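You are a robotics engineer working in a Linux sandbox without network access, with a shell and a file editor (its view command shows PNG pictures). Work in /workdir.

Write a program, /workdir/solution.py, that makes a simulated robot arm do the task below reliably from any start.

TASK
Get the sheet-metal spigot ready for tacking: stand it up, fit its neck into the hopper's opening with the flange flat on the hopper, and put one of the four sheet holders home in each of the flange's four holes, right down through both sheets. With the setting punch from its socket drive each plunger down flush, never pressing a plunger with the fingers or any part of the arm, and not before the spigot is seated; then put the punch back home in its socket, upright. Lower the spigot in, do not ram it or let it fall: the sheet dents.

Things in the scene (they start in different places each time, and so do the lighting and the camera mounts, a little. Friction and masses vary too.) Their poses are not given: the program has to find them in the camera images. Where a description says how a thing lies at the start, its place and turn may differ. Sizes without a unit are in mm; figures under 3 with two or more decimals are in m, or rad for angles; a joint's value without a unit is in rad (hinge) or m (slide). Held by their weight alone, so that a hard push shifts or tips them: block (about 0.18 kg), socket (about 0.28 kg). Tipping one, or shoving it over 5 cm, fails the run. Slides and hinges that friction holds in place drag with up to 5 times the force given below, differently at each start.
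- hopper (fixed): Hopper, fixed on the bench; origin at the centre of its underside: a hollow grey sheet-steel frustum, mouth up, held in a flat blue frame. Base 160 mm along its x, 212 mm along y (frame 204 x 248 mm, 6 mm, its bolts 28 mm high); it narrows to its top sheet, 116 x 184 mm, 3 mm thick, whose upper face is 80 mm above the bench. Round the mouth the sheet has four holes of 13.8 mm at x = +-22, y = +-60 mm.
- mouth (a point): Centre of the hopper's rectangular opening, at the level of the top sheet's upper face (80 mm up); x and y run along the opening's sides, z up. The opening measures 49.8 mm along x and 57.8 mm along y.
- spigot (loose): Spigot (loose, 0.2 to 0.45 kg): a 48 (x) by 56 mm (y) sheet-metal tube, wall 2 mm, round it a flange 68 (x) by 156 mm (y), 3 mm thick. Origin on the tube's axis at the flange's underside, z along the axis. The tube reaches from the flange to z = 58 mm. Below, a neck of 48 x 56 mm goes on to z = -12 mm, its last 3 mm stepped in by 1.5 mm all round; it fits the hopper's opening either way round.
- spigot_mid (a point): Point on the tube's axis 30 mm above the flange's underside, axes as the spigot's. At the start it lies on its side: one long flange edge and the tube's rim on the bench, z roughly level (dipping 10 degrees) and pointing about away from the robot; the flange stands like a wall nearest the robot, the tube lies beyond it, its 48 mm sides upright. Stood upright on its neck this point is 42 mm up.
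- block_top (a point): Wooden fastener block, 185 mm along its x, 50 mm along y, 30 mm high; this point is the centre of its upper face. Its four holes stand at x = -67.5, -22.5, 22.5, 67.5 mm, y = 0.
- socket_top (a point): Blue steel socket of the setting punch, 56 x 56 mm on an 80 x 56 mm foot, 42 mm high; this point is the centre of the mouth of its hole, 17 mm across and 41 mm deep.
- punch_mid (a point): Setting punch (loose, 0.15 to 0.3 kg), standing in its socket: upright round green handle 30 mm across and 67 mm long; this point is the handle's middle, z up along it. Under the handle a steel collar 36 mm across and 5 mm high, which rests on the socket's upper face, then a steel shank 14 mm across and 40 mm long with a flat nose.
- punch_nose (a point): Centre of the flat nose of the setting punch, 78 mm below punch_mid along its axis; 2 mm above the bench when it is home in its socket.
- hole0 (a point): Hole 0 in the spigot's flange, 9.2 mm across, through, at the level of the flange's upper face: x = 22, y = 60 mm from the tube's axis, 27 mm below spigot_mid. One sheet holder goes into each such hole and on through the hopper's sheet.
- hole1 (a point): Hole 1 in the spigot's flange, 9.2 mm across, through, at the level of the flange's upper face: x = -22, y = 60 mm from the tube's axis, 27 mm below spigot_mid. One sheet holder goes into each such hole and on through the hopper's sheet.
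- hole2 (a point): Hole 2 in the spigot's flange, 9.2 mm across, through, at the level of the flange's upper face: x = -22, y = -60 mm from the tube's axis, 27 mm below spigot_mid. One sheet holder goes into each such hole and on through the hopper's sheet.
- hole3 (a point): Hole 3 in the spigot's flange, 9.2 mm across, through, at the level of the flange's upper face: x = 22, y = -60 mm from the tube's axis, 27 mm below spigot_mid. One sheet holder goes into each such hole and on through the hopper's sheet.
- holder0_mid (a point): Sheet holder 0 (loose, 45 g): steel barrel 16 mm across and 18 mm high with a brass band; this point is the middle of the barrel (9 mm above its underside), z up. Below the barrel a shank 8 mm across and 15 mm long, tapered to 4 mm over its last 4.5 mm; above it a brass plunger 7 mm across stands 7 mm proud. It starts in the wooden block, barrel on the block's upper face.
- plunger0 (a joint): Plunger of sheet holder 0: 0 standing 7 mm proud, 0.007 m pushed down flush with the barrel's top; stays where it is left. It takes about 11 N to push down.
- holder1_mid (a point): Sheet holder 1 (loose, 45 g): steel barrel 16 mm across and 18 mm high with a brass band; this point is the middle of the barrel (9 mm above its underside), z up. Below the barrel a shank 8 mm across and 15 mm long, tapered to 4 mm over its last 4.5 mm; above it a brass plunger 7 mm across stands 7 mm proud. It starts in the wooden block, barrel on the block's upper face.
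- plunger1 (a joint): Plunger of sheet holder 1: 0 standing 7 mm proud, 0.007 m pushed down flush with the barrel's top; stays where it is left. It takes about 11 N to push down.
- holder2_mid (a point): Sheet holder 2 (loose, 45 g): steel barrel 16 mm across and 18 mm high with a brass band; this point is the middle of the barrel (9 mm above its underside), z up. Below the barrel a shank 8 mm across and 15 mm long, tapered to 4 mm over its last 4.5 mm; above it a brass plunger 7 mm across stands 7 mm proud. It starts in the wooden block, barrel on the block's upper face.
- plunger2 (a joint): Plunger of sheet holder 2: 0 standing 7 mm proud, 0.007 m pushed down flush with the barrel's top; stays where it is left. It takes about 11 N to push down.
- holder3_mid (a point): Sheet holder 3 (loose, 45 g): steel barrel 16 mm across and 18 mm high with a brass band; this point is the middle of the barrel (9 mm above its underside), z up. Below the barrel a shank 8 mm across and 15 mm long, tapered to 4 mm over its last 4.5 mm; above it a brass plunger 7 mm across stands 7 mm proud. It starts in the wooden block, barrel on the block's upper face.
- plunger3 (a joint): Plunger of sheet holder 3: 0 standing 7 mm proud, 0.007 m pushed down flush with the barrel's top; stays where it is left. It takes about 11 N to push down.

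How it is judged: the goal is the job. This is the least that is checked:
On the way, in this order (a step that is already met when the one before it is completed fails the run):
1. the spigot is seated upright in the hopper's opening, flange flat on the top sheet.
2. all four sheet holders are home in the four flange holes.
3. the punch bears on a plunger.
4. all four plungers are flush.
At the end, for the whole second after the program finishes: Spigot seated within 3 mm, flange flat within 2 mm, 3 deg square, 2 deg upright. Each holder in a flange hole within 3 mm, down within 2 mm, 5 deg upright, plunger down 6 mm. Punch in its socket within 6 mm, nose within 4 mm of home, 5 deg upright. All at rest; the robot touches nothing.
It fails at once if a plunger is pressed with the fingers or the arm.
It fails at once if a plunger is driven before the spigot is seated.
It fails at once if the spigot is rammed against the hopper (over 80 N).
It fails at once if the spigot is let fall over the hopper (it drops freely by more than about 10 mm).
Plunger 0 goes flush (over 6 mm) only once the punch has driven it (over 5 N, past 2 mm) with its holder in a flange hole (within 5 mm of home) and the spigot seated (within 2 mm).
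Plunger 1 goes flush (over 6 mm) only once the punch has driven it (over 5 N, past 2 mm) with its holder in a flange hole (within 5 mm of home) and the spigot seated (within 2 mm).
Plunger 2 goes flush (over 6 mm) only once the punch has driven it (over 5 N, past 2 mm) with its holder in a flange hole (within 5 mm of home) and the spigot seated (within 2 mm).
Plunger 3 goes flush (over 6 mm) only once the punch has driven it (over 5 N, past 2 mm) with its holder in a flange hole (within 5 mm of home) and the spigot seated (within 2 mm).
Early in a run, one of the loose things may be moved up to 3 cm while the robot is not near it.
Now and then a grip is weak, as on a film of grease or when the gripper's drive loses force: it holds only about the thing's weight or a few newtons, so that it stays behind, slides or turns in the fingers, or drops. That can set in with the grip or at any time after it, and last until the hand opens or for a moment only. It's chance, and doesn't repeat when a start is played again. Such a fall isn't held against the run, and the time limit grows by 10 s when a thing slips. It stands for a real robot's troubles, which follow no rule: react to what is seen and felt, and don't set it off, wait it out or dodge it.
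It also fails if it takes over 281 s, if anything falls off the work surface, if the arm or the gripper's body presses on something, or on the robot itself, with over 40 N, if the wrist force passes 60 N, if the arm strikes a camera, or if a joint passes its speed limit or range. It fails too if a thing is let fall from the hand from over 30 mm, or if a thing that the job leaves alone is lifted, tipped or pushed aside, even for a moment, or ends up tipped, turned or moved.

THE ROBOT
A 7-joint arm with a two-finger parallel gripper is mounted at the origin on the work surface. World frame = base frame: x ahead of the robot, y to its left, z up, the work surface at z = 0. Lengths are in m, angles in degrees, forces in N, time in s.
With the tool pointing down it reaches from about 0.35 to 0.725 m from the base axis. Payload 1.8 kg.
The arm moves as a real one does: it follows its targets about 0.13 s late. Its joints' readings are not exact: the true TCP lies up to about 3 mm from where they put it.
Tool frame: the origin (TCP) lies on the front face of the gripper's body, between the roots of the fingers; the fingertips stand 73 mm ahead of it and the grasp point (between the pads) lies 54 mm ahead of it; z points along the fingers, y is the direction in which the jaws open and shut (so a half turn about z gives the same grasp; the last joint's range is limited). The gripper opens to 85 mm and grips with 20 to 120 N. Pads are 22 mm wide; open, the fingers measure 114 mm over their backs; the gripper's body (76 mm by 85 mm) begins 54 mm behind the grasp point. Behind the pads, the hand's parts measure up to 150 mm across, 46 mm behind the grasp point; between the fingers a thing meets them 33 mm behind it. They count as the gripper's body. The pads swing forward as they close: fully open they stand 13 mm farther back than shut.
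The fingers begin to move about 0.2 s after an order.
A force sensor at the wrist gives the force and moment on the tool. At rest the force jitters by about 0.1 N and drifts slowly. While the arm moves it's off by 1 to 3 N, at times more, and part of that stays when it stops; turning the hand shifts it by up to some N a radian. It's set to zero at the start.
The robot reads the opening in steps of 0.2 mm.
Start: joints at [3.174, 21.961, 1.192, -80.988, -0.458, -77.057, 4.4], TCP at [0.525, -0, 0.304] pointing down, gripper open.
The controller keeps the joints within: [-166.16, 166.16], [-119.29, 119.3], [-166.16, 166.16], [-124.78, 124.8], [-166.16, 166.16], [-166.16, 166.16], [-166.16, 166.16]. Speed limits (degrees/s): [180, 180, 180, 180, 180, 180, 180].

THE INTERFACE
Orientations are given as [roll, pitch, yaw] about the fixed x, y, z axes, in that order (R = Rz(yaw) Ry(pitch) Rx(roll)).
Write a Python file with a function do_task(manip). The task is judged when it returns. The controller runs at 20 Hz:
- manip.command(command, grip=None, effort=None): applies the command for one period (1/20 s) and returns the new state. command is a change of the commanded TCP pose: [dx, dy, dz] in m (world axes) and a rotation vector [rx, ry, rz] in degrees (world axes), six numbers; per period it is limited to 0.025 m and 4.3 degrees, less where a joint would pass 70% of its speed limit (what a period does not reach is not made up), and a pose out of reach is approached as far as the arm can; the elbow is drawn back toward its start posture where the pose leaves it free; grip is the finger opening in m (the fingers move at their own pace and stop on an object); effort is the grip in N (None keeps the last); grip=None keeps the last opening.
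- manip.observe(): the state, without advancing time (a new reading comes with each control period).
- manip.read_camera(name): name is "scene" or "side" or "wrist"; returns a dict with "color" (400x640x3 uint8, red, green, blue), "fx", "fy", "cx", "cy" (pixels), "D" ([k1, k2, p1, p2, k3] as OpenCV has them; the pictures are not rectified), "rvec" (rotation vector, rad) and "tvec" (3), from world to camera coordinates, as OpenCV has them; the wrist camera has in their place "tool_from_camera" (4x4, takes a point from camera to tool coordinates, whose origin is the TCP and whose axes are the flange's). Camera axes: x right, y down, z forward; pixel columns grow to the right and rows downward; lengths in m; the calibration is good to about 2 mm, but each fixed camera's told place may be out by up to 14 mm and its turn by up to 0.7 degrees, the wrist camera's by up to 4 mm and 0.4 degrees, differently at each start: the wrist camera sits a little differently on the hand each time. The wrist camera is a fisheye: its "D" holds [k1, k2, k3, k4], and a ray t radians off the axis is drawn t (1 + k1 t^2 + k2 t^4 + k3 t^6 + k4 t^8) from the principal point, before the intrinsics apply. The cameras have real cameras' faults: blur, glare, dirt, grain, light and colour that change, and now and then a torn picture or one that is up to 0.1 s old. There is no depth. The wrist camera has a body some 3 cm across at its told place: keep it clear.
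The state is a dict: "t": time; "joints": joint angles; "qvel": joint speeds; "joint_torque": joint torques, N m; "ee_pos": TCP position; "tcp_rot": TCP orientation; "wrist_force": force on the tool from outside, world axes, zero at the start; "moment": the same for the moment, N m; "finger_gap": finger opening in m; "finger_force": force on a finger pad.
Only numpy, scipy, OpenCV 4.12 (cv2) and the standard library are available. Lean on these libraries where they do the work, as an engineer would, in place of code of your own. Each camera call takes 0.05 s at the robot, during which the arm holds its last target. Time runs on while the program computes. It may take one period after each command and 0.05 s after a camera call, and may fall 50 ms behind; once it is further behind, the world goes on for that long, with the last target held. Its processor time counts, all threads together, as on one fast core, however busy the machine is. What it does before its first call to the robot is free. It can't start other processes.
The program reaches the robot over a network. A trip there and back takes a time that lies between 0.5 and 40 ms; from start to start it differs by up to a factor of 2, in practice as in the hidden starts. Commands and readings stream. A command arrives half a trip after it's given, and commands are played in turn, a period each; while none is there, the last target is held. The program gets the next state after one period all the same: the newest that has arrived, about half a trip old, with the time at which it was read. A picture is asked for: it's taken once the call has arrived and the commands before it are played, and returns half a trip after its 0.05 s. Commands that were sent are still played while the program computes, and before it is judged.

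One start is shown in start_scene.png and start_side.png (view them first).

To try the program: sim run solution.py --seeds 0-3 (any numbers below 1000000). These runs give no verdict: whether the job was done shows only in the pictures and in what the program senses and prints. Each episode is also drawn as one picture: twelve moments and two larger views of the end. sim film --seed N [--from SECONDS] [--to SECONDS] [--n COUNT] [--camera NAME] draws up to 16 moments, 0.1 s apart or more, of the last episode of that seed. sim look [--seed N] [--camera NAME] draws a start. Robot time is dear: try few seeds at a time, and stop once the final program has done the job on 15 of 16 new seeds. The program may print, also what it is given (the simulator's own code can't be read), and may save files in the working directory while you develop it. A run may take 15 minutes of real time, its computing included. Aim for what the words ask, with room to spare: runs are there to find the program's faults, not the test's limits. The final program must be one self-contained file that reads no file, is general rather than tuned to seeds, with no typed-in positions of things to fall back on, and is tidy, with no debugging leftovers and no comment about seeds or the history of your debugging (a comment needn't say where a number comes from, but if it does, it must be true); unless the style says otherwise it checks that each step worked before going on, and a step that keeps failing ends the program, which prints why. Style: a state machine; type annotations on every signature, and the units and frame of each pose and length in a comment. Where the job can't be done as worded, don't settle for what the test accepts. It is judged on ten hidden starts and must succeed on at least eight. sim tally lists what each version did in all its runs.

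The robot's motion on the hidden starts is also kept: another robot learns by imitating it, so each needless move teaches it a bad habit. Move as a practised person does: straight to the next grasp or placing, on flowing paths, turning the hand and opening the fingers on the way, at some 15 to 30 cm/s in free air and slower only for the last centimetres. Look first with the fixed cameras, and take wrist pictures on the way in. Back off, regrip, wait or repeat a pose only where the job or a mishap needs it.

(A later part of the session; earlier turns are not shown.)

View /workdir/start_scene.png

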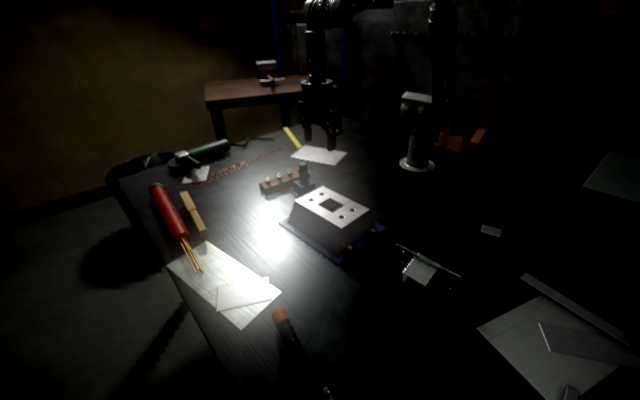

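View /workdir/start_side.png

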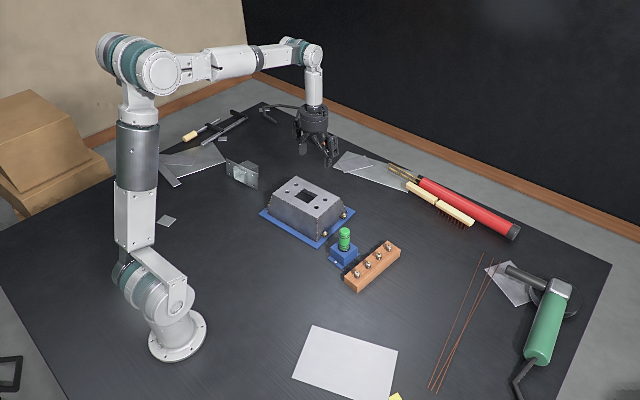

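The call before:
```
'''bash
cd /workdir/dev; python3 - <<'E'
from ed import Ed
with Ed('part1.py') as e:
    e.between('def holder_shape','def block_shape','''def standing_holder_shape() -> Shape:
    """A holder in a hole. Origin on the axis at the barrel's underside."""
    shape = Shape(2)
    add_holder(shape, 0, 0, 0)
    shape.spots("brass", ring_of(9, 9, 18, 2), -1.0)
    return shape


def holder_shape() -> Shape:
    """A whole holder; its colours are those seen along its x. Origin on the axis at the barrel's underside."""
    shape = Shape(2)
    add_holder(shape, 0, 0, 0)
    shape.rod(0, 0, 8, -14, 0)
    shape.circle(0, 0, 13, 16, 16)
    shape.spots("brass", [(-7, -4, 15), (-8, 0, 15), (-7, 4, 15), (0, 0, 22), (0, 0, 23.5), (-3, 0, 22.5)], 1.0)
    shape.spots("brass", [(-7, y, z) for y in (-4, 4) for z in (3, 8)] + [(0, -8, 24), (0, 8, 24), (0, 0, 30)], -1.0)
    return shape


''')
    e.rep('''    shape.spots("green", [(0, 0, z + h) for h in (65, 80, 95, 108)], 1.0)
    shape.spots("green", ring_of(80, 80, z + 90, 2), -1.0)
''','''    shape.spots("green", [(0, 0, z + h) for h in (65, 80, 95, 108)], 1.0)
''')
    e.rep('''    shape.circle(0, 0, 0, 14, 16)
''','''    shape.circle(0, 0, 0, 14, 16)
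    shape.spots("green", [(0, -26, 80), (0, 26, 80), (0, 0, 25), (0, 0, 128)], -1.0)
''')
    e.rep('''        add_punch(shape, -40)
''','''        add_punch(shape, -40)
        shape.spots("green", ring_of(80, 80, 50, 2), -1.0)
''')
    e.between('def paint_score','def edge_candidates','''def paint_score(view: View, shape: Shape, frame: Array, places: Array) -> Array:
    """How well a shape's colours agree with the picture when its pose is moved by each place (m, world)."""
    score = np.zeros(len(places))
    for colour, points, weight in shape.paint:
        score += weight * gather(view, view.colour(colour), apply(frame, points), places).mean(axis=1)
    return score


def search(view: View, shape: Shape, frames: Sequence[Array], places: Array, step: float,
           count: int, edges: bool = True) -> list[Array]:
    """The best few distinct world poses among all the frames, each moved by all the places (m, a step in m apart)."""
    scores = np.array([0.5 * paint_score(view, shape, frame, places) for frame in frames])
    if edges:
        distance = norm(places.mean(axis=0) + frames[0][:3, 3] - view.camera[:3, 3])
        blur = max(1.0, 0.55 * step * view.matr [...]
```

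```text
seed 0: ran (58.91 s, 6.46 s of it while the program computed)
  peaks (forces smoothed over 0.04 s; joint_speed as a share of its limit): {'wrist_N': 19.62, 'joint_speed': 0.52}
  printed:
    0.0 SURVEY
        hopper first [547.7  62.1  80. ] [  0.    0.  -16.7] m0.92 n226 p0.81
        block first [ 424.8 -389.1   29.9] [  0.    0.  -31.7] m0.49 n336 p1.00
        socket first [ 487.8 -127.9   42. ] [ -0.    0.  -15.9] m0.60 n181 p1.52
        spigot first [415.5 341.8  34. ] [ -5.6 100.2   4.7] m0.78 n218 p0.00
        hopper start [13.7  6.1  0.4] [0.2 0.  0.3] m0.84 n201 p0.93
    0.5 PICK_SPIGOT
        spigot lying [-3.1 -0.6 -0.3] [ 0.1  0.3 -0.3] m0.56 n289 p0.00
        taken [-0.4 -2.5  0.5] [-0.   0.  -0.1] m0.45 n128 p0.00
        ref [ 0.8 -2.   3.2] [-0.6  2.2 -0.1] m0.52 n123 p0.00
    4.5 STAND_SPIGOT
        load [-1.3 -1.7 -1.4] [-0.3 -0.1 -0. ] m0.48 n131 p0.00
        wide [-23.4  26.  -20.8] [37.6 33.3  0.1] m0.94 n66 p0.00
        SLIP 40.74000796994742
        load [-0.4  0.4  0.4] [0. 0. 0.] m0.95 n65 p0.00
        set down False [460.59 349.57  17.09] [ 79.  69. -27. -81. -46. -76. 139.]
    11.7 REGRASP_SPIGOT
        spigot standing [-4.   9.2 -0.7] [-0.   0.  -5.7] m0.33 n194 p0.00
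        spigot standing [-4.   8.6 -0.7] [ 0.1  0.1 -5.3] m0.33 n209 p0.00
        spigot standing [-4.   8.6 -0.9] [ 0.1  0.1 -5.5] m0.33 n210 p0.00
    REGRASP_SPIGOT: the spigot standing is not seen where it should be
    12.4 REGRASP_SPIGOT
    12.9 FIND_SPIGOT
        found spigot [388.8 136.   29.3] [ -5.5 102.8  -6.6] m0.42 n190 p0.00
        found spigot [569.4 218.2  26. ] [ 46.8  35.5 -99. ] m0.82 n148 p0.00
    18.5 MOVE_FALLEN
        fallen spigot [ -8.1 -13.1  -8.2] [  9.4  -1.  -12.8] m0.29 n298 p0.00
        fallen spigot [  2.3 -16.2  -3.2] [ 11.6   6.5 -12.7] m0.29 n317 p0.00
        fallen spigot [  2.  -19.1  -9.6] [ 10.8   4.  -11.1] m0.28 n299 p0.00
    MOVE_FALLEN: the fallen spigot is not seen where it should be
    22.2 MOVE_FALLEN
    22.7 FIND_SPIGOT
        found spigot [487.6 317.9  12.8] [  0.5  -0.3 129.4] m0.69 n281 p0.00
    28.6 REGRASP_SPIGOT
        spigot standing [-1.3  3.  -1.4] [ 0.  -0.3  0.1] m0.60 n273 p0.00
        taken [-1.7 -1.7 -0.4] [0.7 0.2 0.3] m0.59 n202 p0.00
        camera [-0.   -2.58 -0.43]
        ref [-0.1  0.5  0.1] [0.8 0.2 0.3] m0.58 n207 p0.00
    30.0 SEAT_SPIGOT
        load [0.  0.2 0.2] [0.4 0.1 0.3] m0.56 n207 p0.00
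        hopper [ 0.7  3.1 -0.1] [0.1 0.2 0.1] m0.90 n86 p0.15
        load [ 0.2  0.2 -0.1] [-0.2 -2.2  0.6] m0.50 n206 p0.00
        hopper [-0.1 -0.3  0.5] [0.1 0.2 0.1] m0.92 n65 p0.09
        insert 0 True [ 0.47 -0.79  0.15]
        load [-0.3  0.4  0.5] [-0.1 -1.8  0.5] m0.43 n203 p0.00
        wide [-0.4  0.4  0.4] [-0.2 -1.8  0.5] m0.43 n203 p0.00
        SLIP 1.6253832240175103
        spigot seated [0.2 0.3 0.1] [-0.3 -2.1 -0.4] m0.52 n196 p0.00
        block afar [ 0.7  2.7 -0.1] [ 0.  0. -0.] m0.50 n335 p0.99
        socket afar [0.3 3.1 0. ] [0.  0.  2.9] m0.63 n182 p1.52
    35.2 PICK_HOLDER
        block [-0.6 -7.2  0.4] [-0.4 -0.1  0.2] m0.50 n322 p0.12
        taken [ 0.2 -0.3 -0. ] [ 0. -0. -0.] m0.46 n36 p0.89
        ref [ 0.1  0.1 -0.5] [ 0.1 -0.  -0. ] m0.45 n36 p0.90
    40.2 SET_HOLDER
        load [ 0.1  0.1 -1.2] [-0.5  0.1 -0. ] m0.52 n36 p0.99
        flange [ 1.5  2.  -5.4] [ 0. -0.  0.] m0.33 n77 p0.00
        insert 0 True [-0.04 -0.15 -0.07]
        load [ 0.1  0.1 -0.7] [-0.2  0.1  0. ] m0.52 n36 p0.95
        home [ 0.6 -0.7 -1.8] [0. 0. 0.] m0.39 n68 p0.46
    44.7 PICK_HOLDER
        block [-1.1  0.5  0.1] [-0.3 -0.2 -0. ] m0.55 n267 p0.10
        taken [ 0.1 -0.3  0.1] [ 0. -0. -0.] m0.46 n36 p0.94
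        ref [ 0.1  0.1 -0.2] [ 0.2 -0.1 -0. ] m0.48 n36 p0.94
    48.8 SET_HOLDER
        load [ 0.1  0.1 -0.8] [-0.  0. -0.] m0.51 n36 p0.85
        flange [ 8.   7.8 -5. ] [ 0.   0.  -7.8] m0.25 n68 p0.00
        flange [-0.4 -0.3 -2.1] [-0.   0.   0.6] m0.25 n78 p0.00
        flange [ 0.1 -0.7 -1.9] [-0.  -0.   0.4] m0.23 n78 p0.00
    SET_HOLDER: the flange is not seen where it should be
    52.0 SET_HOLDER
    52.4 SET_HOLDER
        load [ 0.1  0.1 -1. ] [-0.2  0.1  0. ] m0.54 n36 p0.95
        flange [ 0.1 -0.8 -2.4] [-0.   0.   0.1] m0.25 n78 p0.00
        flange [ 0.1 -1.  -0.5] [-0.1 -0.   0.5] m0.26 n79 p0.00
        flange [ 0. -1. -1.] [-0.   0.   0.2] m0.23 n78 p0.00
    SET_HOLDER: the flange is not seen where it should be
    53.8 SET_HOLDER
    54.2 SET_HOLDER
        load [ 0.1  0.1 -0.9] [-0.  0.  0.] m0.51 n36 p0.89
        flange [-1.3 13.4 -3.4] [ 0.  -0.   3.4] m0.26 n56 p0.00
        flange [-0.1 -0.6 -0.2] [-0.1 -0.   0.7] m0.23 n79 p0.00
        flange [-0.3 -0.6 -1.8] [-0.  -0.   0.7] m0.23 n79 p0.00
    SET_HOLDER: the flange is not seen where it should be
    55.6 SET_HOLDER
    56.0 SET_HOLDER
        load [ 0.1  0.1 -0.8] [ 0.1 -0.  -0. ] m0.52 n36 p0.87
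        flange [-0.7 -2.3 -2.2] [ 0. -0.  1.] m0.22 n81 p0.00
        flange [-0.2 -0.6 -0.2] [-0.1 -0.   0.8] m0.21 n79 p0.00
        flange [-0.9  0.3 -2.8] [-0.  -0.   0.9] m0.17 n79 p0.00
    SET_HOLDER: the flange is not seen where it should be
    Giving up: SET_HOLDER failed 4 times, last because the flange is not seen where it should be.
    REC r7c8b57
seed 1: ran (82.35 s, 2.16 s of it while the program computed)
  peaks (forces smoothed over 0.04 s; joint_speed as a share of its limit): {'wrist_N': 33.83, 'joint_speed': 0.51}
  printed:
    0.0 SURVEY
        hopper first [651.1   3.4  80. ] [-0.   0.  15.2] m0.86 n226 p0.77
        block first [ 477.  -204.2   30. ] [  0.    0.  -11.5] m0.54 n334 p1.00
        socket first [ 587.1 -342.3   42. ] [ -0.   -0.  -90.5] m0.77 n186 p1.52
        spigot first [517.7 303.6  34. ] [ 15.2  99.4 -12.7] m0.71 n215 p0.00
        hopper start [10.3 18.1 -0.5] [-0.   0.1  0.4] m0.96 n101 p0.69
    0.5 PICK_SPIGOT
        spigot lying [-5.   3.8 -2.6] [0.1 0.2 0.5] m0.59 n288 p0.00
        taken [-2.9  0.5 -3.2] [0.1 0.2 0.3] m0.43 n134 p0.00
        ref [-3.   0.5 -2.3] [0.3 1.1 0.3] m0.47 n134 p0.00
    4.5 STAND_SPIGOT
        load [1.1 0.2 0.6] [-0.1  0.6  0.2] m0.69 n137 p0.00
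        wide [-17.1  26.4 -18.8] [37.9 25.6 -0.1] m0.70 n76 p0.00
        SLIP 1.6592376980454646
        set down True [559.82 314.9    8.87] [ 67.  73. -25. -67. -41. -77. 131.]
    10.0 REGRASP_SPIGOT
        spigot standing [ 0.5  4.5 -1.6] [ 0.  -0.1  0.2] m0.59 n201 p0.00
        taken [ 2.5 -1.3 -1.8] [0.4 0.2 0.1] m0.70 n212 p0.00
        camera [-0.    1.27 -1.83]
        ref [-0.1  0.3  0.1] [0.5 0.2 0.1] m0.70 n206 p0.00
    10.8 SEAT_SPIGOT
        load [-0.5  0.1 -0.3] [ 0.2 -0.   0.1] m0.54 n205 p0.00
        hopper [ 0.3 -1.1 -3.4] [-0.   0.1  0.1] m0.92 n81 p0.55
        load [-0.4  0.3 -0.4] [ 0.2 -0.3  0.2] m0.61 n205 p0.00
        hopper [-0.1 -1.3  0.5] [-0.1  0.2 -0.2] m0.93 n69 p0.42
        insert 0 True [0.63 0.05 0.03]
        load [-0.9 -0.1 -0.7] [0.2 0.2 0.1] m0.65 n205 p0.00
        spigot seated [-0.9 -0.1 -0.2] [ 0. -0.  0.] m0.62 n205 p0.00
        block afar [ 0.3 -2.2 -0. ] [0. 0. 0.] m0.53 n334 p1.00
        socket afar [ 0.3 -2.3 -0. ] [-0.  -0.  -0.2] m0.78 n186 p1.52
    17.4 PICK_HOLDER
        block [-3.5 -3.3 -0.9] [0.1 0.2 0.1] m0.58 n320 p1.00
        taken [ 0.1  0.2 -0.4] [ 0. -0. -0.] m0.58 n41 p0.43
        ref [-0.1  0.3 -1.5] [-0.7 -0.2  0. ] m0.61 n46 p0.43
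    21.9 SET_HOLDER
        load [ 0.  -0.1 -0.1] [-0. -0. -0.] m0.52 n44 p0.47
        flange [ 0.3  1.7 -0.8] [-0.  0.  0.] m0.83 n69 p0.00
        insert 0 True [ 0.02 -0.05 -0.58]
        load [-0.  -0.3 -0.8] [-0.8 -0.2  0. ] m0.62 n43 p1.00
        home [ 0.7 -0.5 -2.5] [-0.  0.  0.] m0.58 n68 p1.00
    26.1 PICK_HOLDER
        block [-0.9  0.2 -0.3] [0.2 0.1 0. ] m0.58 n265 p0.90
        taken [ 0.2  0.  -0.2] [ 0.  0. -0.] m0.58 n39 p0.17
        ref [-0.   0.3 -0.8] [-0. -0.  0.] m0.59 n46 p0.17
    29.6 SET_HOLDER
        load [-0.  -0.3 -0.7] [-0.7 -0.2 -0. ] m0.62 n44 p0.92
        flange [ 1.1 -0.3  0.9] [-0.  -0.  -0.4] m0.65 n73 p0.00
        insert 0 True [-0.3   0.07 -0.6 ]
        load [ 0.  -0.3 -0.5] [-0.7 -0.2  0. ] m0.66 n44 p1.00
        home [ 0.3 -0.4 -1.1] [-0. -0.  0.] m0.64 n66 p1.00
    34.0 PICK_HOLDER
        block [-1.9  0.6 -0.3] [ 0.2  0.2 -0.2] m0.57 n202 p0.88
        taken [ 0.1 -0.1 -0.3] [ 0. -0. -0.] m0.60 n42 p0.46
        ref [-0.1  0.2 -1.2] [-0.5 -0.1  0. ] m0.62 n46 p0.46
    37.7 SET_HOLDER
        load [ 0.1 -0.2 -0.3] [-0.3 -0.1 -0. ] m0.61 n44 p1.00
        flange [-0.7 -0.1 -0.6] [ 0.  -0.1  0.9] m0.78 n164 p0.00
        insert 0 True [-0.03  0.1  -0.37]
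        load [ 0.  -0.3  0.1] [-0.2 -0.1  0. ] m0.56 n43 p1.00
        home [ 0.9  0.2 -1.4] [-0. -0.  0.] m0.58 n66 p1.00
    42.1 PICK_HOLDER
        block [-2.1  1.  -1.9] [0.2 0.1 0.1] m0.47 n162 p0.76
        taken [ 0.4 -0.9 -0. ] [ 0.  0. -0.] m0.23 n51 p0.00
        ref [ 0.  -0.  -1.5] [ 0.3  0.1 -0. ] m0.21 n45 p0.00
    45.8 SET_HOLDER
        load [ 0.  -0.2 -2.4] [-0.4 -0.1 -0. ] m0.59 n42 p1.00
        wide [ 1.1 -3.7 -2.7] [-11.4  -3.2  -0. ] m0.61 n38 p1.00
        SLIP 2.4148201831803684
        flange [-0.   0.  -1.8] [ 0.1 -0.  -0.2] m0.59 n193 p0.00
        insert 0 True [-0.13  0.21 -2.7 ]
        load [-0.  -0.2  0.1] [-0.7 -0.2  0. ] m0.55 n44 p1.00
        home [ 0.4  0.4 -2.4] [-0. -0.  0.] m0.58 n64 p1.00
    50.5 PICK_PUNCH
        punch [ 0.9 -4.  -1.5] [ 0.2 -0.  -0.8] m0.45 n170 p1.52
        taken [ 1.5  1.5 -0.3] [-0.   0.1 -0. ] m0.36 n60 p1.00
        ref [-0.3  1.2 -6.5] [-2.7 -0.7  0. ] m0.38 n57 p0.80
    55.6 DRIVE_PLUNGER
    DRIVE_PLUNGER: it slipped out of the fingers
    56.3 DRIVE_PLUNGER
    56.5 FIND_PUNCH
        in socket [-0.7  0.1 -3.2] [ 0.  -0.   0.3] m0.50 n119 p1.44
    57.9 PICK_PUNCH
        punch [-0.5 -0.1 -0.1] [-0.   0.3 -0.2] m0.43 n169 p1.52
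        taken [-0.   1.5  0.2] [-0.2  0.1  0. ] m0.42 n59 p1.00
        ref [-0.5  2.7 -3.3] [ 1.2  0.5 -0. ] m0.50 n58 p1.00
    60.8 DRIVE_PLUNGER
        load [ 0.3 -0.3  2.2] [1.1 0.4 0. ] m0.48 n60 p1.00
        wide [-0.7  0.9 -5.7] [-0.1 -0.  -0. ] m0.47 n57 p1.00
        SLIP 2.938581129242107
        press fail 12.4:7 12.3:11 12.0:13 11.1:12 10.2:12 9.3:12 8.4:13 7.5:12 6.6:12 5.7:13 5.4:15 5.3:19 5.2:23 5.1:26 5.0:29 5.0:28 5.0:28 5.0:30 4.9:32 4.9:33 4.8:35 4.7:35 4.7:36 4.6:35 4.3:30 0.7:10
        load [ 0.2 -0.3  0.8] [-0.   0.1 -0. ] m0.48 n60 p1.00
    DRIVE_PLUNGER: the plunger did not go flush
    65.2 DRIVE_PLUNGER
    65.5 DRIVE_PLUNGER
        load [ 0.1 -0.   0.2] [-0.   0.1 -0. ] m0.51 n60 p1.00
        press fail 
        load [ 0.2 -0.1  0.5] [-0.   0.1 -0. ] m0.52 n60 p1.00
    DRIVE_PLUNGER: the plunger did not go flush
    67.7 DRIVE_PLUNGER
    68.2 DRIVE_PLUNGER
        load [-0.2  1.1 -5.4] [-0.8 -0.2 -0. ] m0.40 n60 p1.00
        wide [ 0.3 -1.7 -7.4] [-4.8 -1.3 -0. ] m0.46 n58 p0.95
        SLIP 5.813016883941066
    69.2 STOW_PUNCH
        load [-0.5 -0.6 -0.1] [-0.1 -0.1  0. ] m0.50 n57 p1.00
        socket [-4.6  4.2 -2.9] [ 0.1 -0.1  0.3] m0.70 n85 p0.52
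        insert 0 True [ 0.28 -0.76  0.53]
        load [-0.3 -0.1 -1. ] [-0.1 -0.  -0. ] m0.42 n58 p1.00
        punch home [ 0.6  0.3 -5.3] [-1.2 -0.4  0. ] m0.35 n91 p0.87
    74.2 PICK_PUNCH
        punch [ 2.3 -0.5 -2.1] [ 0.2 -0.   1.7] m0.43 n169 p1.52
        taken [ 0.8 -0.9 -0.1] [-0.  0.  0.] m0.45 n60 p1.00
        ref [0.5 1.5 1.9] [ 2.1  0.8 -0. ] m0.49 n62 p1.00
    77.3 DRIVE_PLUNGER
        load [-0.1 -0.7  0.3] [0.1 0.1 0. ] m0.60 n61 p1.00
        press fail 
        load [ 0.1 -0.6  1. ] [ 0.3  0.2 -0. ] m0.61 n61 p1.00
    DRIVE_PLUNGER: the plunger did not go flush
    Giving up: DRIVE_PLUNGER failed 4 times, last because the plunger did not go flush.
    REC r25447d
seed 2: ran (154.35 s, 2.75 s of it while the program computed)
  peaks (forces smoothed over 0.04 s; joint_speed as a share of its limit): {'wrist_N': 23.08, 'joint_speed': 0.46}
  printed:
    0.0 SURVEY
        hopper first [630.9 -17.7  80.1] [  0.   -0.  -14.1] m0.92 n226 p0.81
        block first [ 469.4 -419.8   30. ] [  0.   -0.  -36.5] m0.51 n336 p0.98
        socket first [ 578.5 -220.8   42. ] [  0.    0.  -86.9] m0.63 n184 p1.52
        spigot first [500.1 410.8  34. ] [11.4 99.8 -9.5] m0.67 n216 p0.00
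        hopper start [-18.4 -17.3  -1.3] [-0.  0. -0.] m0.92 n162 p0.68
    0.5 PICK_SPIGOT
        spigot lying [12.5  7.5 -5.7] [-0.1  0.3 -0.4] m0.58 n287 p0.00
        taken [ 0.1 -1.6 -1.3] [-0.3  0.2 -0.3] m0.61 n136 p0.00
        ref [ 0.1 -1.6 -1.3] [-0.3  0.3 -0.4] m0.62 n136 p0.00
    4.9 STAND_SPIGOT
        load [-0.8 -1.9  0.5] [ 0.1 -0.2 -0.2] m0.73 n134 p0.00
        wide [-20.3  23.3 -19.2] [34.7 29.7 -0.1] m0.75 n66 p0.00
        SLIP 2.245917596801547
        set down True [528.98 390.75   7.11] [ 73.  75. -24. -62. -42. -79. 129.]
    10.3 REGRASP_SPIGOT
        spigot standing [ 0.1  4.4 -2.7] [0.2 0.3 0.3] m0.69 n205 p0.00
        taken [-0.8 -2.2 -3. ] [-0.   0.3 -0.1] m0.74 n207 p0.00
        camera [-0.   -1.92 -2.99]
        ref [-0.2 -0.   0.1] [ 0.   0.3 -0.1] m0.73 n204 p0.00
    11.1 SEAT_SPIGOT
        load [ 0.1 -0.1  0.4] [-0.2  0.2 -0.1] m0.61 n204 p0.00
        hopper [ 0.1  2.9 -0.9] [0.  0.1 0. ] m0.88 n86 p0.48
        load [ 0.2 -0.2  0.3] [-0.3 -0.1 -0.1] m0.62 n205 p0.00
        hopper [-0.1 -0.5  1.5] [0.  0.1 0. ] m0.92 n71 p0.39
        insert 0 True [0.68 0.   0.06]
        load [-0.6  0.  -0. ] [-0.1  0.4  0. ] m0.60 n201 p0.00
        spigot seated [-0.7  0.1  0.5] [-0.1  0.3  0.1] m0.59 n206 p0.00
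        block afar [-0.1  2.4 -0. ] [ 0. -0. -0.] m0.51 n336 p0.98
        socket afar [0.2 2.2 0. ] [ 0.   0.  -1.8] m0.61 n181 p1.52
    17.3 PICK_HOLDER
        block [ 3.8  4.2 -1.1] [ 0.1  0.2 -0.4] m0.59 n320 p0.87
        taken [ 0.5  0.2 -0. ] [-0.  0.  0.] m0.48 n35 p1.00
        ref [ 0.2  0.3 -1.2] [-1.2  0.3  0. ] m0.49 n36 p1.00
    22.1 SET_HOLDER
        load [ 0.1  0.1 -0.5] [-0.1  0.  -0. ] m0.46 n35 p1.00
        flange [ 3.4  2.8 -3.4] [ 0.   0.  -0.3] m0.82 n64 p0.00
        insert 0 True [-0.06 -0.21 -0.07]
        load [ 0.   0.1 -0.4] [-0.1  0.   0. ] m0.49 n35 p1.00
        home [ 0.7  0.1 -1.3] [-0.  0.  0.] m0.49 n68 p1.00
    26.5 PICK_HOLDER
        block [-2.   1.9 -7.3] [ 0.1  0.1 -0.1] m0.59 n267 p0.84
        taken [ 0.2 -0.1  0. ] [-0.  0.  0.] m0.56 n36 p1.00
        ref [ 0.1  0.1 -0.7] [-0.7  0.2  0. ] m0.54 n36 p1.00
    30.5 SET_HOLDER
        load [ 0.1  0.1 -0.7] [-0.2  0.1 -0. ] m0.49 n36 p1.00
        flange [-0.4 -0.  -3. ] [ 0.1  0.  -0.1] m0.62 n80 p0.00
        insert 0 True [ 0.02 -0.31 -0.22]
        load [ 0.  -0.  -0.3] [-0.3  0.1 -0. ] m0.56 n36 p1.00
        home [ 0.8 -0.7 -0.6] [-0.  0.  0.] m0.57 n68 p1.00
    35.3 PICK_HOLDER
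        block [-2.2  2.2  0.1] [-0.   0.1 -0.2] m0.58 n203 p0.77
        taken [ 0.4  0.2 -0. ] [-0.  0.  0.] m0.48 n36 p1.00
        ref [ 0.2  0.2 -1. ] [-1.2  0.3  0. ] m0.50 n36 p1.00
    39.3 SET_HOLDER
        load [ 0.  -0.  -0.3] [-0.4  0.1 -0. ] m0.44 n36 p1.00
        flange [-0.1 -0.8 -1.5] [0.3 0.  0.3] m0.66 n164 p0.00
< truncated lines 280-296 >
... m0.41 n56 p0.73
    57.5 DRIVE_PLUNGER
        load [ 0.4  1.3 -3.1] [0.1 0.  0. ] m0.35 n60 p1.00
        wide [  1.1   5.7 -10.3] [ 2.5 -0.6  0. ] m0.44 n56 p0.94
        SLIP 11.846365606619267
    59.8 STOW_PUNCH
        load [-0.2 -0.   2.1] [ 0.5 -0.1  0. ] m0.36 n54 p0.65
        wide [  2.3   8.2 -22.3] [ 6.5 -1.5 -0. ] m0.39 n52 p0.97
        SLIP 23.874567554153153
        socket [-3.  -3.5 -7. ] [ 0.  -0.  -0.8] m0.60 n77 p0.55
        insert 0 True [-0.05 -0.71  5.69]
        load [ 0.  -0.6 -0.5] [-0.5  0.2 -0. ] m0.38 n52 p1.00
        insert 1 True [-0.12 -0.78  5.71]
        load [0.2 0.  1.4] [ 0.2  0.  -0. ] m0.37 n50 p0.97
        insert 2 True [-0.28 -1.16  5.7 ]
        load [0.2 0.1 1.4] [ 0.2  0.  -0. ] m0.37 n50 p0.95
        insert 3 True [-0.03 -0.83  5.71]
        load [ 0.1 -0.2  0.9] [ 0.   0.1 -0. ] m0.40 n51 p1.00
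        insert 4 True [-0.02 -0.6   5.71]
        load [0.2 0.  1.1] [ 0.2  0.  -0. ] m0.39 n50 p0.95
        insert 5 True [ 0.02 -0.91  5.7 ]
        load [0.2 0.  1. ] [ 0.1  0.  -0. ] m0.38 n50 p0.96
        insert 6 True [-0.22 -0.84  5.67]
        load [0.2 0.1 1.5] [ 0.2  0.  -0. ] m0.37 n50 p0.95
        insert 7 True [-0.07 -0.68  5.7 ]
        load [0.6 2.  3.1] [ 1.3 -0.3 -0. ] m0.36 n47 p0.37
        wide [18.3 75.7 47.7] [36.8 -9.1  0.1] m0.51 n27 p0.99
        SLIP 91.30874105737033
        insert 8 False [ 0.1  -0.76 -6.22]
        load [0.2 1.9 2.2] [ 0.5 -0.2  0. ] m0.17 n32 p0.53
        wide [-17.7 -71.   27. ] [-37.1   9.4  -0.1] m0.27 n55 p1.00
        SLIP 77.94936591084888
        insert 9 True [-0.27  0.08 30.41]
        load [-0.2 -1.2 -2.2] [-0.6  0.2 -0. ] m0.29 n54 p0.64
        wide [ -2.9 -10.4   3.1] [-7.9  1.9  0. ] m0.41 n54 p1.00
        SLIP 11.181978290473552
        insert 10 True [ 1.46 -1.06 33.69]
        load [-0.1 -1.5  3. ] [-0.3  0.1 -0. ] m0.52 n55 p1.00
        wide [-0.  -1.6  3.4] [-0.2  0.1 -0. ] m0.52 n55 p1.00
        SLIP 3.3870549621390875
    STOW_PUNCH: the punch does not go into its hole
    97.0 STOW_PUNCH
    97.5 STOW_PUNCH
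        load [ 0.  -0.4  0.7] [-0.  0. -0.] m0.41 n56 p1.00
        socket [-0.1 -1.7 -6. ] [0.  0.  0.1] m0.59 n73 p0.53
        insert 0 True [-0.12 -0.15 36.82]
        load [ 0.1 -0.4  1.1] [ 0.1  0.  -0. ] m0.51 n56 p1.00
        insert 1 True [ 2.31 -0.59 36.8 ]
        load [ 0.  -0.3  1.1] [0.1 0.  0. ] m0.49 n56 p1.00
        insert 2 True [ 1.64  0.1  36.79]
        load [-0.  -0.4  1. ] [ 0.  0. -0.] m0.50 n56 p1.00
        insert 3 True [ 2.16 -1.05 36.83]
        load [ 0.1 -0.4  1.4] [0.1 0.  0. ] m0.49 n56 p1.00
        insert 4 True [ 0.16 -0.45 36.84]
        load [-0.  -0.3  0.2] [-0.2  0.1 -0. ] m0.55 n56 p1.00
        insert 5 True [ 1.79 -1.49 36.82]
        load [ 0.1 -0.2  1. ] [0.1 0.  0. ] m0.49 n56 p1.00
        insert 6 True [ 0.3  -0.52 36.8 ]
        load [ 0.2 -0.4  2. ] [ 0.3 -0.   0. ] m0.48 n56 p1.00
        wide [0.2 0.2 0.8] [ 0.3 -0.1  0. ] m0.48 n55 p1.00
        SLIP 2.131582992959134
        insert 7 True [ 1.57 -0.86 38.73]
        load [-0.  -0.1 -0.3] [-0.1  0.  -0. ] m0.50 n56 p1.00
        insert 8 True [ 1.93 -1.44 38.69]
        load [-0.1 -0.2 -0.5] [-0.2  0.1 -0. ] m0.47 n56 p1.00
        insert 9 True [ 0.75  1.6  38.79]
        load [ 0.  -0.1 -0.2] [-0.1  0.  -0. ] m0.48 n56 p1.00
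        insert 10 True [ 0.38 -0.75 38.74]
        load [-0.  -0.1 -0.3] [-0.2  0.  -0. ] m0.48 n56 p1.00
    STOW_PUNCH: the punch does not go into its hole
    115.3 STOW_PUNCH
    115.8 STOW_PUNCH
        load [-0.1 -0.1 -0.9] [-0.3  0.1  0. ] m0.40 n56 p1.00
        socket [ 0.4  0.3 -6.4] [ 0.   0.  -0.1] m0.58 n74 p0.51
        insert 0 True [ 0.14 -0.5  38.7 ]
        load [-0.1 -0.  -0.9] [-0.3  0.1 -0. ] m0.51 n56 p1.00
        insert 1 True [ 1.66 -1.21 38.77]
        load [ 0.2 -0.1  1.1] [ 0.4 -0.1  0. ] m0.36 n56 p0.96
        insert 2 True [ 1.18 -0.2  38.61]
        load [-0.  -0.1 -0.4] [-0.2  0.  -0. ] m0.46 n56 p1.00
        insert 3 True [ 0.43 -0.44 38.82]
        load [-0.2 -0.2 -1.2] [-0.5  0.1 -0. ] m0.46 n59 p1.00
        insert 4 True [-0.02  0.06 38.82]
        load [ 0.4 -0.3  1.6] [ 0.5 -0.1  0. ] m0.36 n56 p0.81
        wide [-1.5 -4.8  0.1] [-4.9  1.2 -0. ] m0.39 n55 p0.83
        SLIP 1.91455553038037
        insert 5 True [-0.05 -0.25 40.41]
        load [-0.2 -0.1 -0.5] [-0.5  0.1 -0. ] m0.44 n58 p1.00
        insert 6 True [-0.23 -0.7  40.29]
        load [-0.1 -0.4  0.5] [-0.4  0.1 -0. ] m0.46 n59 p1.00
        insert 7 True [ 0.41 -0.53 40.34]
        load [-0.  -0.1  0.1] [-0.1 -0.   0. ] m0.38 n58 p0.97
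        insert 8 True [ 0.43 -0.95 40.29]
        load [-0.2 -0.  -1.4] [-0.6  0.1 -0. ] m0.45 n56 p1.00
        wide [-0.3  0.5 -2.4] [-0.6  0.1 -0. ] m0.47 n56 p1.00
        SLIP 1.626754668263423
        insert 9 True [ 0.59 -1.89 39.08]
        load [-0.1  0.1 -0.4] [-0. -0. -0.] m0.45 n56 p1.00
        insert 10 True [ 0.4   0.35 38.82]
        load [-0.   0.1 -0.2] [-0. -0.  0.] m0.47 n56 p1.00
    STOW_PUNCH: the punch does not go into its hole
    133.0 STOW_PUNCH
    133.4 STOW_PUNCH
        load [-0.   0.2 -1. ] [-0.2  0.   0. ] m0.41 n59 p1.00
        socket [ 0.1 -0.1 -6.2] [ 0.  -0.   0.1] m0.59 n74 p0.52
        insert 0 True [-0.28 -0.05 38.95]
        load [ 0.2 -0.   1.2] [ 0.5 -0.1  0. ] m0.37 n56 p0.91
        insert 1 True [ 2.28 -2.   38.86]
        load [-0.   0.3 -0.3] [ 0. -0.  0.] m0.48 n56 p1.00
        insert 2 True [ 3.1   0.42 38.99]
        load [-0.1  0.1 -0.4] [-0.1  0.  -0. ] m0.47 n56 p1.00
        insert 3 True [ 1.76 -0.32 39.  ]
        load [-0.1 -0.  -0. ] [-0.1  0.  -0. ] m0.46 n59 p1.00
        insert 4 True [ 0.76  0.15 38.99]
        load [-0.   0.1  0.1] [ 0.1 -0.   0. ] m0.47 n56 p1.00
        insert 5 True [ 1.65 -0.81 38.98]
        load [-0.2 -0.1 -0.3] [-0.2  0.1 -0. ] m0.43 n59 p1.00
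        insert 6 True [ 0.3  -0.49 38.98]
        load [-0.1  0.1 -0.2] [-0. -0.  0.] m0.45 n56 p1.00
        insert 7 True [ 2.97 -0.96 38.92]
        load [-0.1 -0.  -0.2] [-0.2  0.1 -0. ] m0.46 n59 p1.00
        insert 8 True [ 1.98 -0.25 38.97]
        load [-0.1  0.1 -0.3] [-0.1  0.  -0. ] m0.44 n59 p1.00
        insert 9 True [ 0.15 -0.25 39.06]
        load [-0.1  0.2 -0.6] [-0.1  0.  -0. ] m0.46 n56 p1.00
        insert 10 True [ 0.57  0.07 38.9 ]
        load [-0.1 -0.  -0.1] [-0.1  0.  -0. ] m0.46 n59 p1.00
    STOW_PUNCH: the punch does not go into its hole
    Giving up: STOW_PUNCH failed 4 times, last because the punch does not go into its hole.
    REC ra3fed1
seed 3: stopped at 125.92 s: the force at the wrist passed 60 N (125.92 s, 5.08 s of it while the program computed)
  peaks (forces smoothed over 0.04 s; joint_speed as a share of its limit): {'wrist_N': 60.28, 'joint_speed': 0.53}
  printed:
    0.0 SURVEY
        hopper first [461.3  51.9  79.9] [-0.  0.  3.] m0.94 n226 p0.85
        block first [ 507.6 -277.8   30. ] [-0.  -0.  21.8] m0.64 n330 p1.00
        socket first [ 444.  -156.5   42. ] [ -0.    0.  -75.9] m0.64 n186 p1.52
        spigot first [465.7 322.7  34. ] [ -2.2 100.3   1.8] m0.78 n218 p0.00
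        hopper start [-0.   5.   0.2] [ 0.1  0.1 -0.1] m0.94 n192 p0.81
    0.5 PICK_SPIGOT
        spigot lying [21.  -2.8 -2.1] [ 0.1  0.4 -0.1] m0.63 n290 p0.00
        taken [-0.1 -1.4 -1.2] [ 0.   0.3 -0. ] m0.59 n135 p0.00
        ref [-0.1 -1.3 -1.1] [-0.   0.4 -0.1] m0.59 n135 p0.00
    4.8 STAND_SPIGOT
        load [-0.7 -1.7 -0.1] [-0.1  0.1  0.2] m0.64 n135 p0.00
        wide [-19.7  26.1 -17.3] [36.4 26.9  0. ] m0.80 n65 p0.00
        SLIP 37.0246057153896
        load [-0.1 -0.4 -0.3] [0.  0.1 0. ] m0.77 n65 p0.00
        set down False [520.76 325.15  15.05] [ 71.  72. -27. -74. -45. -78. 135.]
    12.0 REGRASP_SPIGOT
        spigot standing [-5.6 11.  -4.4] [ 0.2 -0.1 -3. ] m0.36 n201 p0.00
        spigot standing [-1.4  1.2 -0.2] [0.  0.1 3. ] m0.30 n213 p0.00
        spigot standing [-2.6  9.1  0.1] [ 0.2  0.  -6.3] m0.31 n210 p0.00
    REGRASP_SPIGOT: the spigot standing is not seen where it should be
    12.6 REGRASP_SPIGOT
    13.1 FIND_SPIGOT
        found spigot [621.1 116.3  18. ] [-127.2  -25.5  104.8] m0.52 n251 p0.00
    15.8 MOVE_FALLEN
        fallen spigot [13.3  0.4  2.4] [  3.9   4.5 -14.5] m0.29 n213 p0.00
        fallen spigot [11.3 -2.2 -2. ] [ -1.6   2.2 -15.3] m0.27 n215 p0.00
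        fallen spigot [ 5.8 17.1 -7.6] [  2.4  -2.  -12.5] m0.34 n214 p0.00
    MOVE_FALLEN: the fallen spigot is not seen where it should be
    19.2 MOVE_FALLEN
    19.6 FIND_SPIGOT
        found spigot [544.2 294.8  11.3] [  0.3   0.  125.1] m0.82 n285 p0.00
    24.9 REGRASP_SPIGOT
        spigot standing [-0.9  0.3 -0.7] [ 0.1 -0.2  0.1] m0.82 n271 p0.00
        taken [-1.1 -0.7 -1. ] [0.3 0.1 0. ] m0.71 n206 p0.00
        camera [-0.   -1.39 -1.  ]
        ref [-0.   0.2  0.1] [0.4 0.1 0. ] m0.71 n205 p0.00
    26.3 SEAT_SPIGOT
        load [-0.1  0.1  0.7] [ 0.2  0.4 -0.1] m0.60 n205 p0.00
        hopper [-0.7  1.5 -7.1] [-0.   0.3 -0. ] m0.91 n86 p0.49
        load [-0.  -0.   0.4] [ 0.2  0.1 -0.1] m0.63 n207 p0.00
        hopper [0.6 0.2 1.2] [-0.   0.2  0.1] m0.89 n65 p0.45
        insert 0 True [ 0.41 -0.1   0.61]
        load [-0.4  0.   0.2] [ 0.3  0.3 -0.1] m0.61 n205 p0.00
        spigot seated [-0.2  0.2  0.8] [ 0.2  0.3 -0.2] m0.61 n201 p0.00
        block afar [-0.1  1.7  0. ] [-0. -0.  0.] m0.63 n330 p1.00
        socket afar [-0.1  1.5  0. ] [-0.   0.  -0.4] m0.64 n186 p1.52
    31.3 PICK_HOLDER
        block [-2.2 -6.   0.5] [ 0.2 -0.   0.2] m0.64 n307 p1.00
        taken [ 0.4  0.4 -0. ] [-0. -0.  0.] m0.47 n36 p1.00
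        ref [ 0.1  0.2 -0.9] [-1.  -0.1  0. ] m0.45 n38 p1.00
    36.0 SET_HOLDER
        load [-0.1  0.  -0.4] [ 0.  0. -0.] m0.38 n36 p1.00
        flange [-0.2  0.6 -2. ] [ 0.  -0.  -0.2] m0.87 n77 p0.00
        insert 0 True [-0.03 -0.3   0.24]
        load [-0.  -0.  -0.3] [ 0.  0. -0.] m0.40 n36 p1.00
        home [ 0.4 -0.3 -2.7] [-0. -0.  0.] m0.41 n68 p1.00
    40.2 PICK_HOLDER
        block [-0.6  0.2  0. ] [ 0.1 -0.  -0.3] m0.66 n260 p0.96
        taken [ 0.2  0.3 -0.1] [ 0. -0. -0.] m0.51 n36 p1.00
        ref [ 0.1  0.2 -0.5] [-0.4 -0.   0. ] m0.53 n36 p1.00
    43.9 SET_HOLDER
        load [ 0.   0.2 -0.8] [-0. -0.  0.] m0.40 n36 p1.00
        flange [-0.6 -0.4 -2.3] [-0.  -0.   0.7] m0.65 n80 p0.00
        insert 0 True [-0.03 -0.3   0.19]
        load [-0.  -0.  -0.3] [-0.1 -0.   0. ] m0.53 n36 p1.00
        home [ 0.5 -0.1 -1.9] [-0.  0.  0.] m0.49 n68 p1.00
    48.2 PICK_HOLDER
        block [-1.7  1.3  0. ] [ 0.2 -0.  -0.7] m0.68 n224 p1.00
        taken [ 0.3  0.3 -0.1] [ 0. -0. -0.] m0.50 n36 p1.00
        ref [ 0.1  0.2 -0.7] [-0.6 -0.   0. ] m0.51 n36 p1.00
    51.9 SET_HOLDER
        load [ 0.  -0.   0.1] [-0. -0.  0.] m0.42 n36 p1.00
        flange [ 0.4 -0.3 -1.4] [ 0.3 -0.1  0.3] m0.69 n164 p0.00
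        insert 0 True [-0.02 -0.29  0.35]
        load [ 0.  -0.  -0.4] [ 0.1  0.  -0. ] m0.46 n36 p1.00
        home [-0.  -0.5 -1.5] [-0. -0.  0.] m0.46 n68 p1.00
    56.3 PICK_HOLDER
        block [-2.1  1.5 -0.3] [ 0.2 -0.   0.6] m0.73 n180 p1.00
        taken [ 0.4 -0.2 -0. ] [-0. -0.  0.] m0.49 n36 p1.00
        ref [ 0.1  0.1 -1.2] [-1.  -0.1  0. ] m0.49 n36 p1.00
    60.4 SET_HOLDER
        load [ 0.   0.  -0.1] [-0.4 -0.   0. ] m0.48 n36 p1.00
        flange [-0.4 -0.1 -1.7] [0.1 0.  0. ] m0.58 n196 p0.00
        insert 0 True [-0.02 -0.29  0.3 ]
        load [-0.1 -0.3  0.5] [ 0.2  0.  -0. ] m0.44 n36 p1.00
        home [ 0.6 -0.2 -2. ] [-0.  0.  0.] m0.46 n68 p1.00
    65.0 PICK_PUNCH
        punch [-1.4 -3.5 -1.2] [0.2 0.  2. ] m0.58 n159 p1.38
        taken [ 0.1 -0.3  0.4] [ 0.  -0.1 -0. ] m0.62 n58 p1.00
        ref [0.3 0.3 2.1] [ 1.1  0.2 -0. ] m0.66 n58 p1.00
    68.8 DRIVE_PLUNGER
        load [0.4 0.3 2.2] [1.3 0.3 0. ] m0.56 n60 p1.00
        wide [0.4 0.4 2.1] [1.3 0.3 0. ] m0.56 n60 p1.00
        SLIP 2.606135542944564
        pressed 1.9 stroke 7.2 slide 12 [-3.66  1.27 21.78]
    72.2 DRIVE_PLUNGER
        load [ 0.  -0.3  0.6] [ 0.   0.1 -0. ] m0.61 n60 p1.00
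        pressed 2.0 stroke 7.2 slide 13 [-3.72  1.75 23.46]
    74.3 DRIVE_PLUNGER
        load [ 0.1 -0.5  1.4] [ 0.1  0.2 -0. ] m0.63 n60 p1.00
        wide [ 0.1 -0.5  1.4] [ 0.1  0.2 -0. ] m0.63 n60 p1.00
        SLIP 1.546196022627604
        pressed 3.0 stroke 7.6 slide 13 [-4.19  1.04 34.05]
    77.4 DRIVE_PLUNGER
        load [-0.1  0.  -0. ] [-0.   0.1 -0. ] m0.58 n60 p1.00
        pressed 3.0 stroke 7.5 slide 13 [-4.55  1.08 30.65]
    79.9 STOW_PUNCH
        load [-0.2  0.2 -0.7] [-0.1  0.1 -0. ] m0.61 n60 p1.00
        socket [-1.2 -4.6 -3.7] [ 0.  -0.   0.1] m0.53 n80 p0.61
        insert 0 True [ 0.19 -0.6  43.38]
        load [-0.1  0.3 -0.3] [ 0.   0.1 -0. ] m0.66 n60 p1.00
        insert 1 True [ 1.53 -0.44 43.09]
        load [-0.1  0.5 -0.2] [ 0.1  0.1 -0. ] m0.65 n60 p1.00
        insert 2 True [ 1.74 -3.12 43.  ]
        load [-0.1  0.4 -0.1] [ 0.1  0.1 -0. ] m0.65 n60 p1.00
        insert 3 True [ 0.16 -2.19 42.95]
        load [-0.3  0.  -0.7] [-0.4  0.  -0. ] m0.66 n60 p1.00
        insert 4 True [ 2.95 -1.54 42.89]
        load [-0.1  0.  -0.4] [-0.4  0.  -0. ] m0.65 n60 p1.00
        insert 5 True [-0.44 -0.24 42.9 ]
        load [-0.1  0.  -0.5] [-0.4  0.  -0. ] m0.66 n60 p1.00
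        insert 6 True [ 2.48 -3.01 42.79]
        load [-0.  -0.1 -0.4] [-0.4  0.  -0. ] m0.65 n60 p1.00
        insert 7 True [ 2.5   0.11 42.81]
        load [-0.  -0.1 -0.4] [-0.4  0.  -0. ] m0.66 n60 p1.00
        insert 8 True [-0.28 -3.36 42.69]
        load [0.1 0.1 0.1] [-0.1  0.1 -0. ] m0.65 n60 p1.00
        insert 9 True [ 1.32  1.41 42.59]
        load [0.  0.3 0.2] [ 0.1  0.1 -0. ] m0.67 n60 p1.00
        insert 10 True [ 1.54 -4.37 42.46]
        load [-0.1 -0.4 -0.3] [-0.6  0.  -0. ] m0.70 n60 p1.00
    STOW_PUNCH: the punch does not go into its hole
    110.2 STOW_PUNCH
    110.5 STOW_PUNCH
        load [-0.2  0.  -0.8] [-0.3  0.   0. ] m0.60 n60 p1.00
        socket [-1.5 -0.3  1.9] [0.  0.  0.2] m0.51 n86 p0.62
    STOW_PUNCH: the hand ran into something
    112.4 STOW_PUNCH
    112.9 STOW_PUNCH
        load [-0.2 -0.1 -0.7] [-0.4  0.   0. ] m0.60 n60 p1.00
        socket [-2.5 -2.5 17.4] [-0.  -0.  -1.5] m0.53 n87 p0.61
        insert 0 True [-8.92 11.52 43.36]
        load [-0.2  0.4 -0.5] [-0.   0.1  0. ] m0.63 n60 p1.00
        insert 1 True [ 0.6   1.83 42.78]
        load [-0.2  0.5 -0.7] [-0.2  0.  -0. ] m0.68 n60 p1.00
        insert 2 True [ 1.62 -1.9  42.76]
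        load [-0.2  0.1 -0.6] [-0.4  0.  -0. ] m0.70 n60 p1.00
        insert 3 True [-0.08 -0.25 42.67]
        load [-0.1  0.5 -0.3] [-0.   0.1 -0. ] m0.67 n60 p1.00
        insert 4 True [ 3.05 -0.3  42.59]
        load [-0.1  0.4 -0.4] [-0.2  0.1 -0. ] m0.67 n60 p1.00
        insert 5 True [-0.18  0.63 42.49]
seed 0 drawn, picture: /workdir/pics/film_32_0.png
seed 1 drawn, picture: /workdir/pics/film_32_1.png
seed 2 drawn, picture: /workdir/pics/film_32_2.png
seed 3 drawn, picture: /workdir/pics/film_32_3.png
4 run
```

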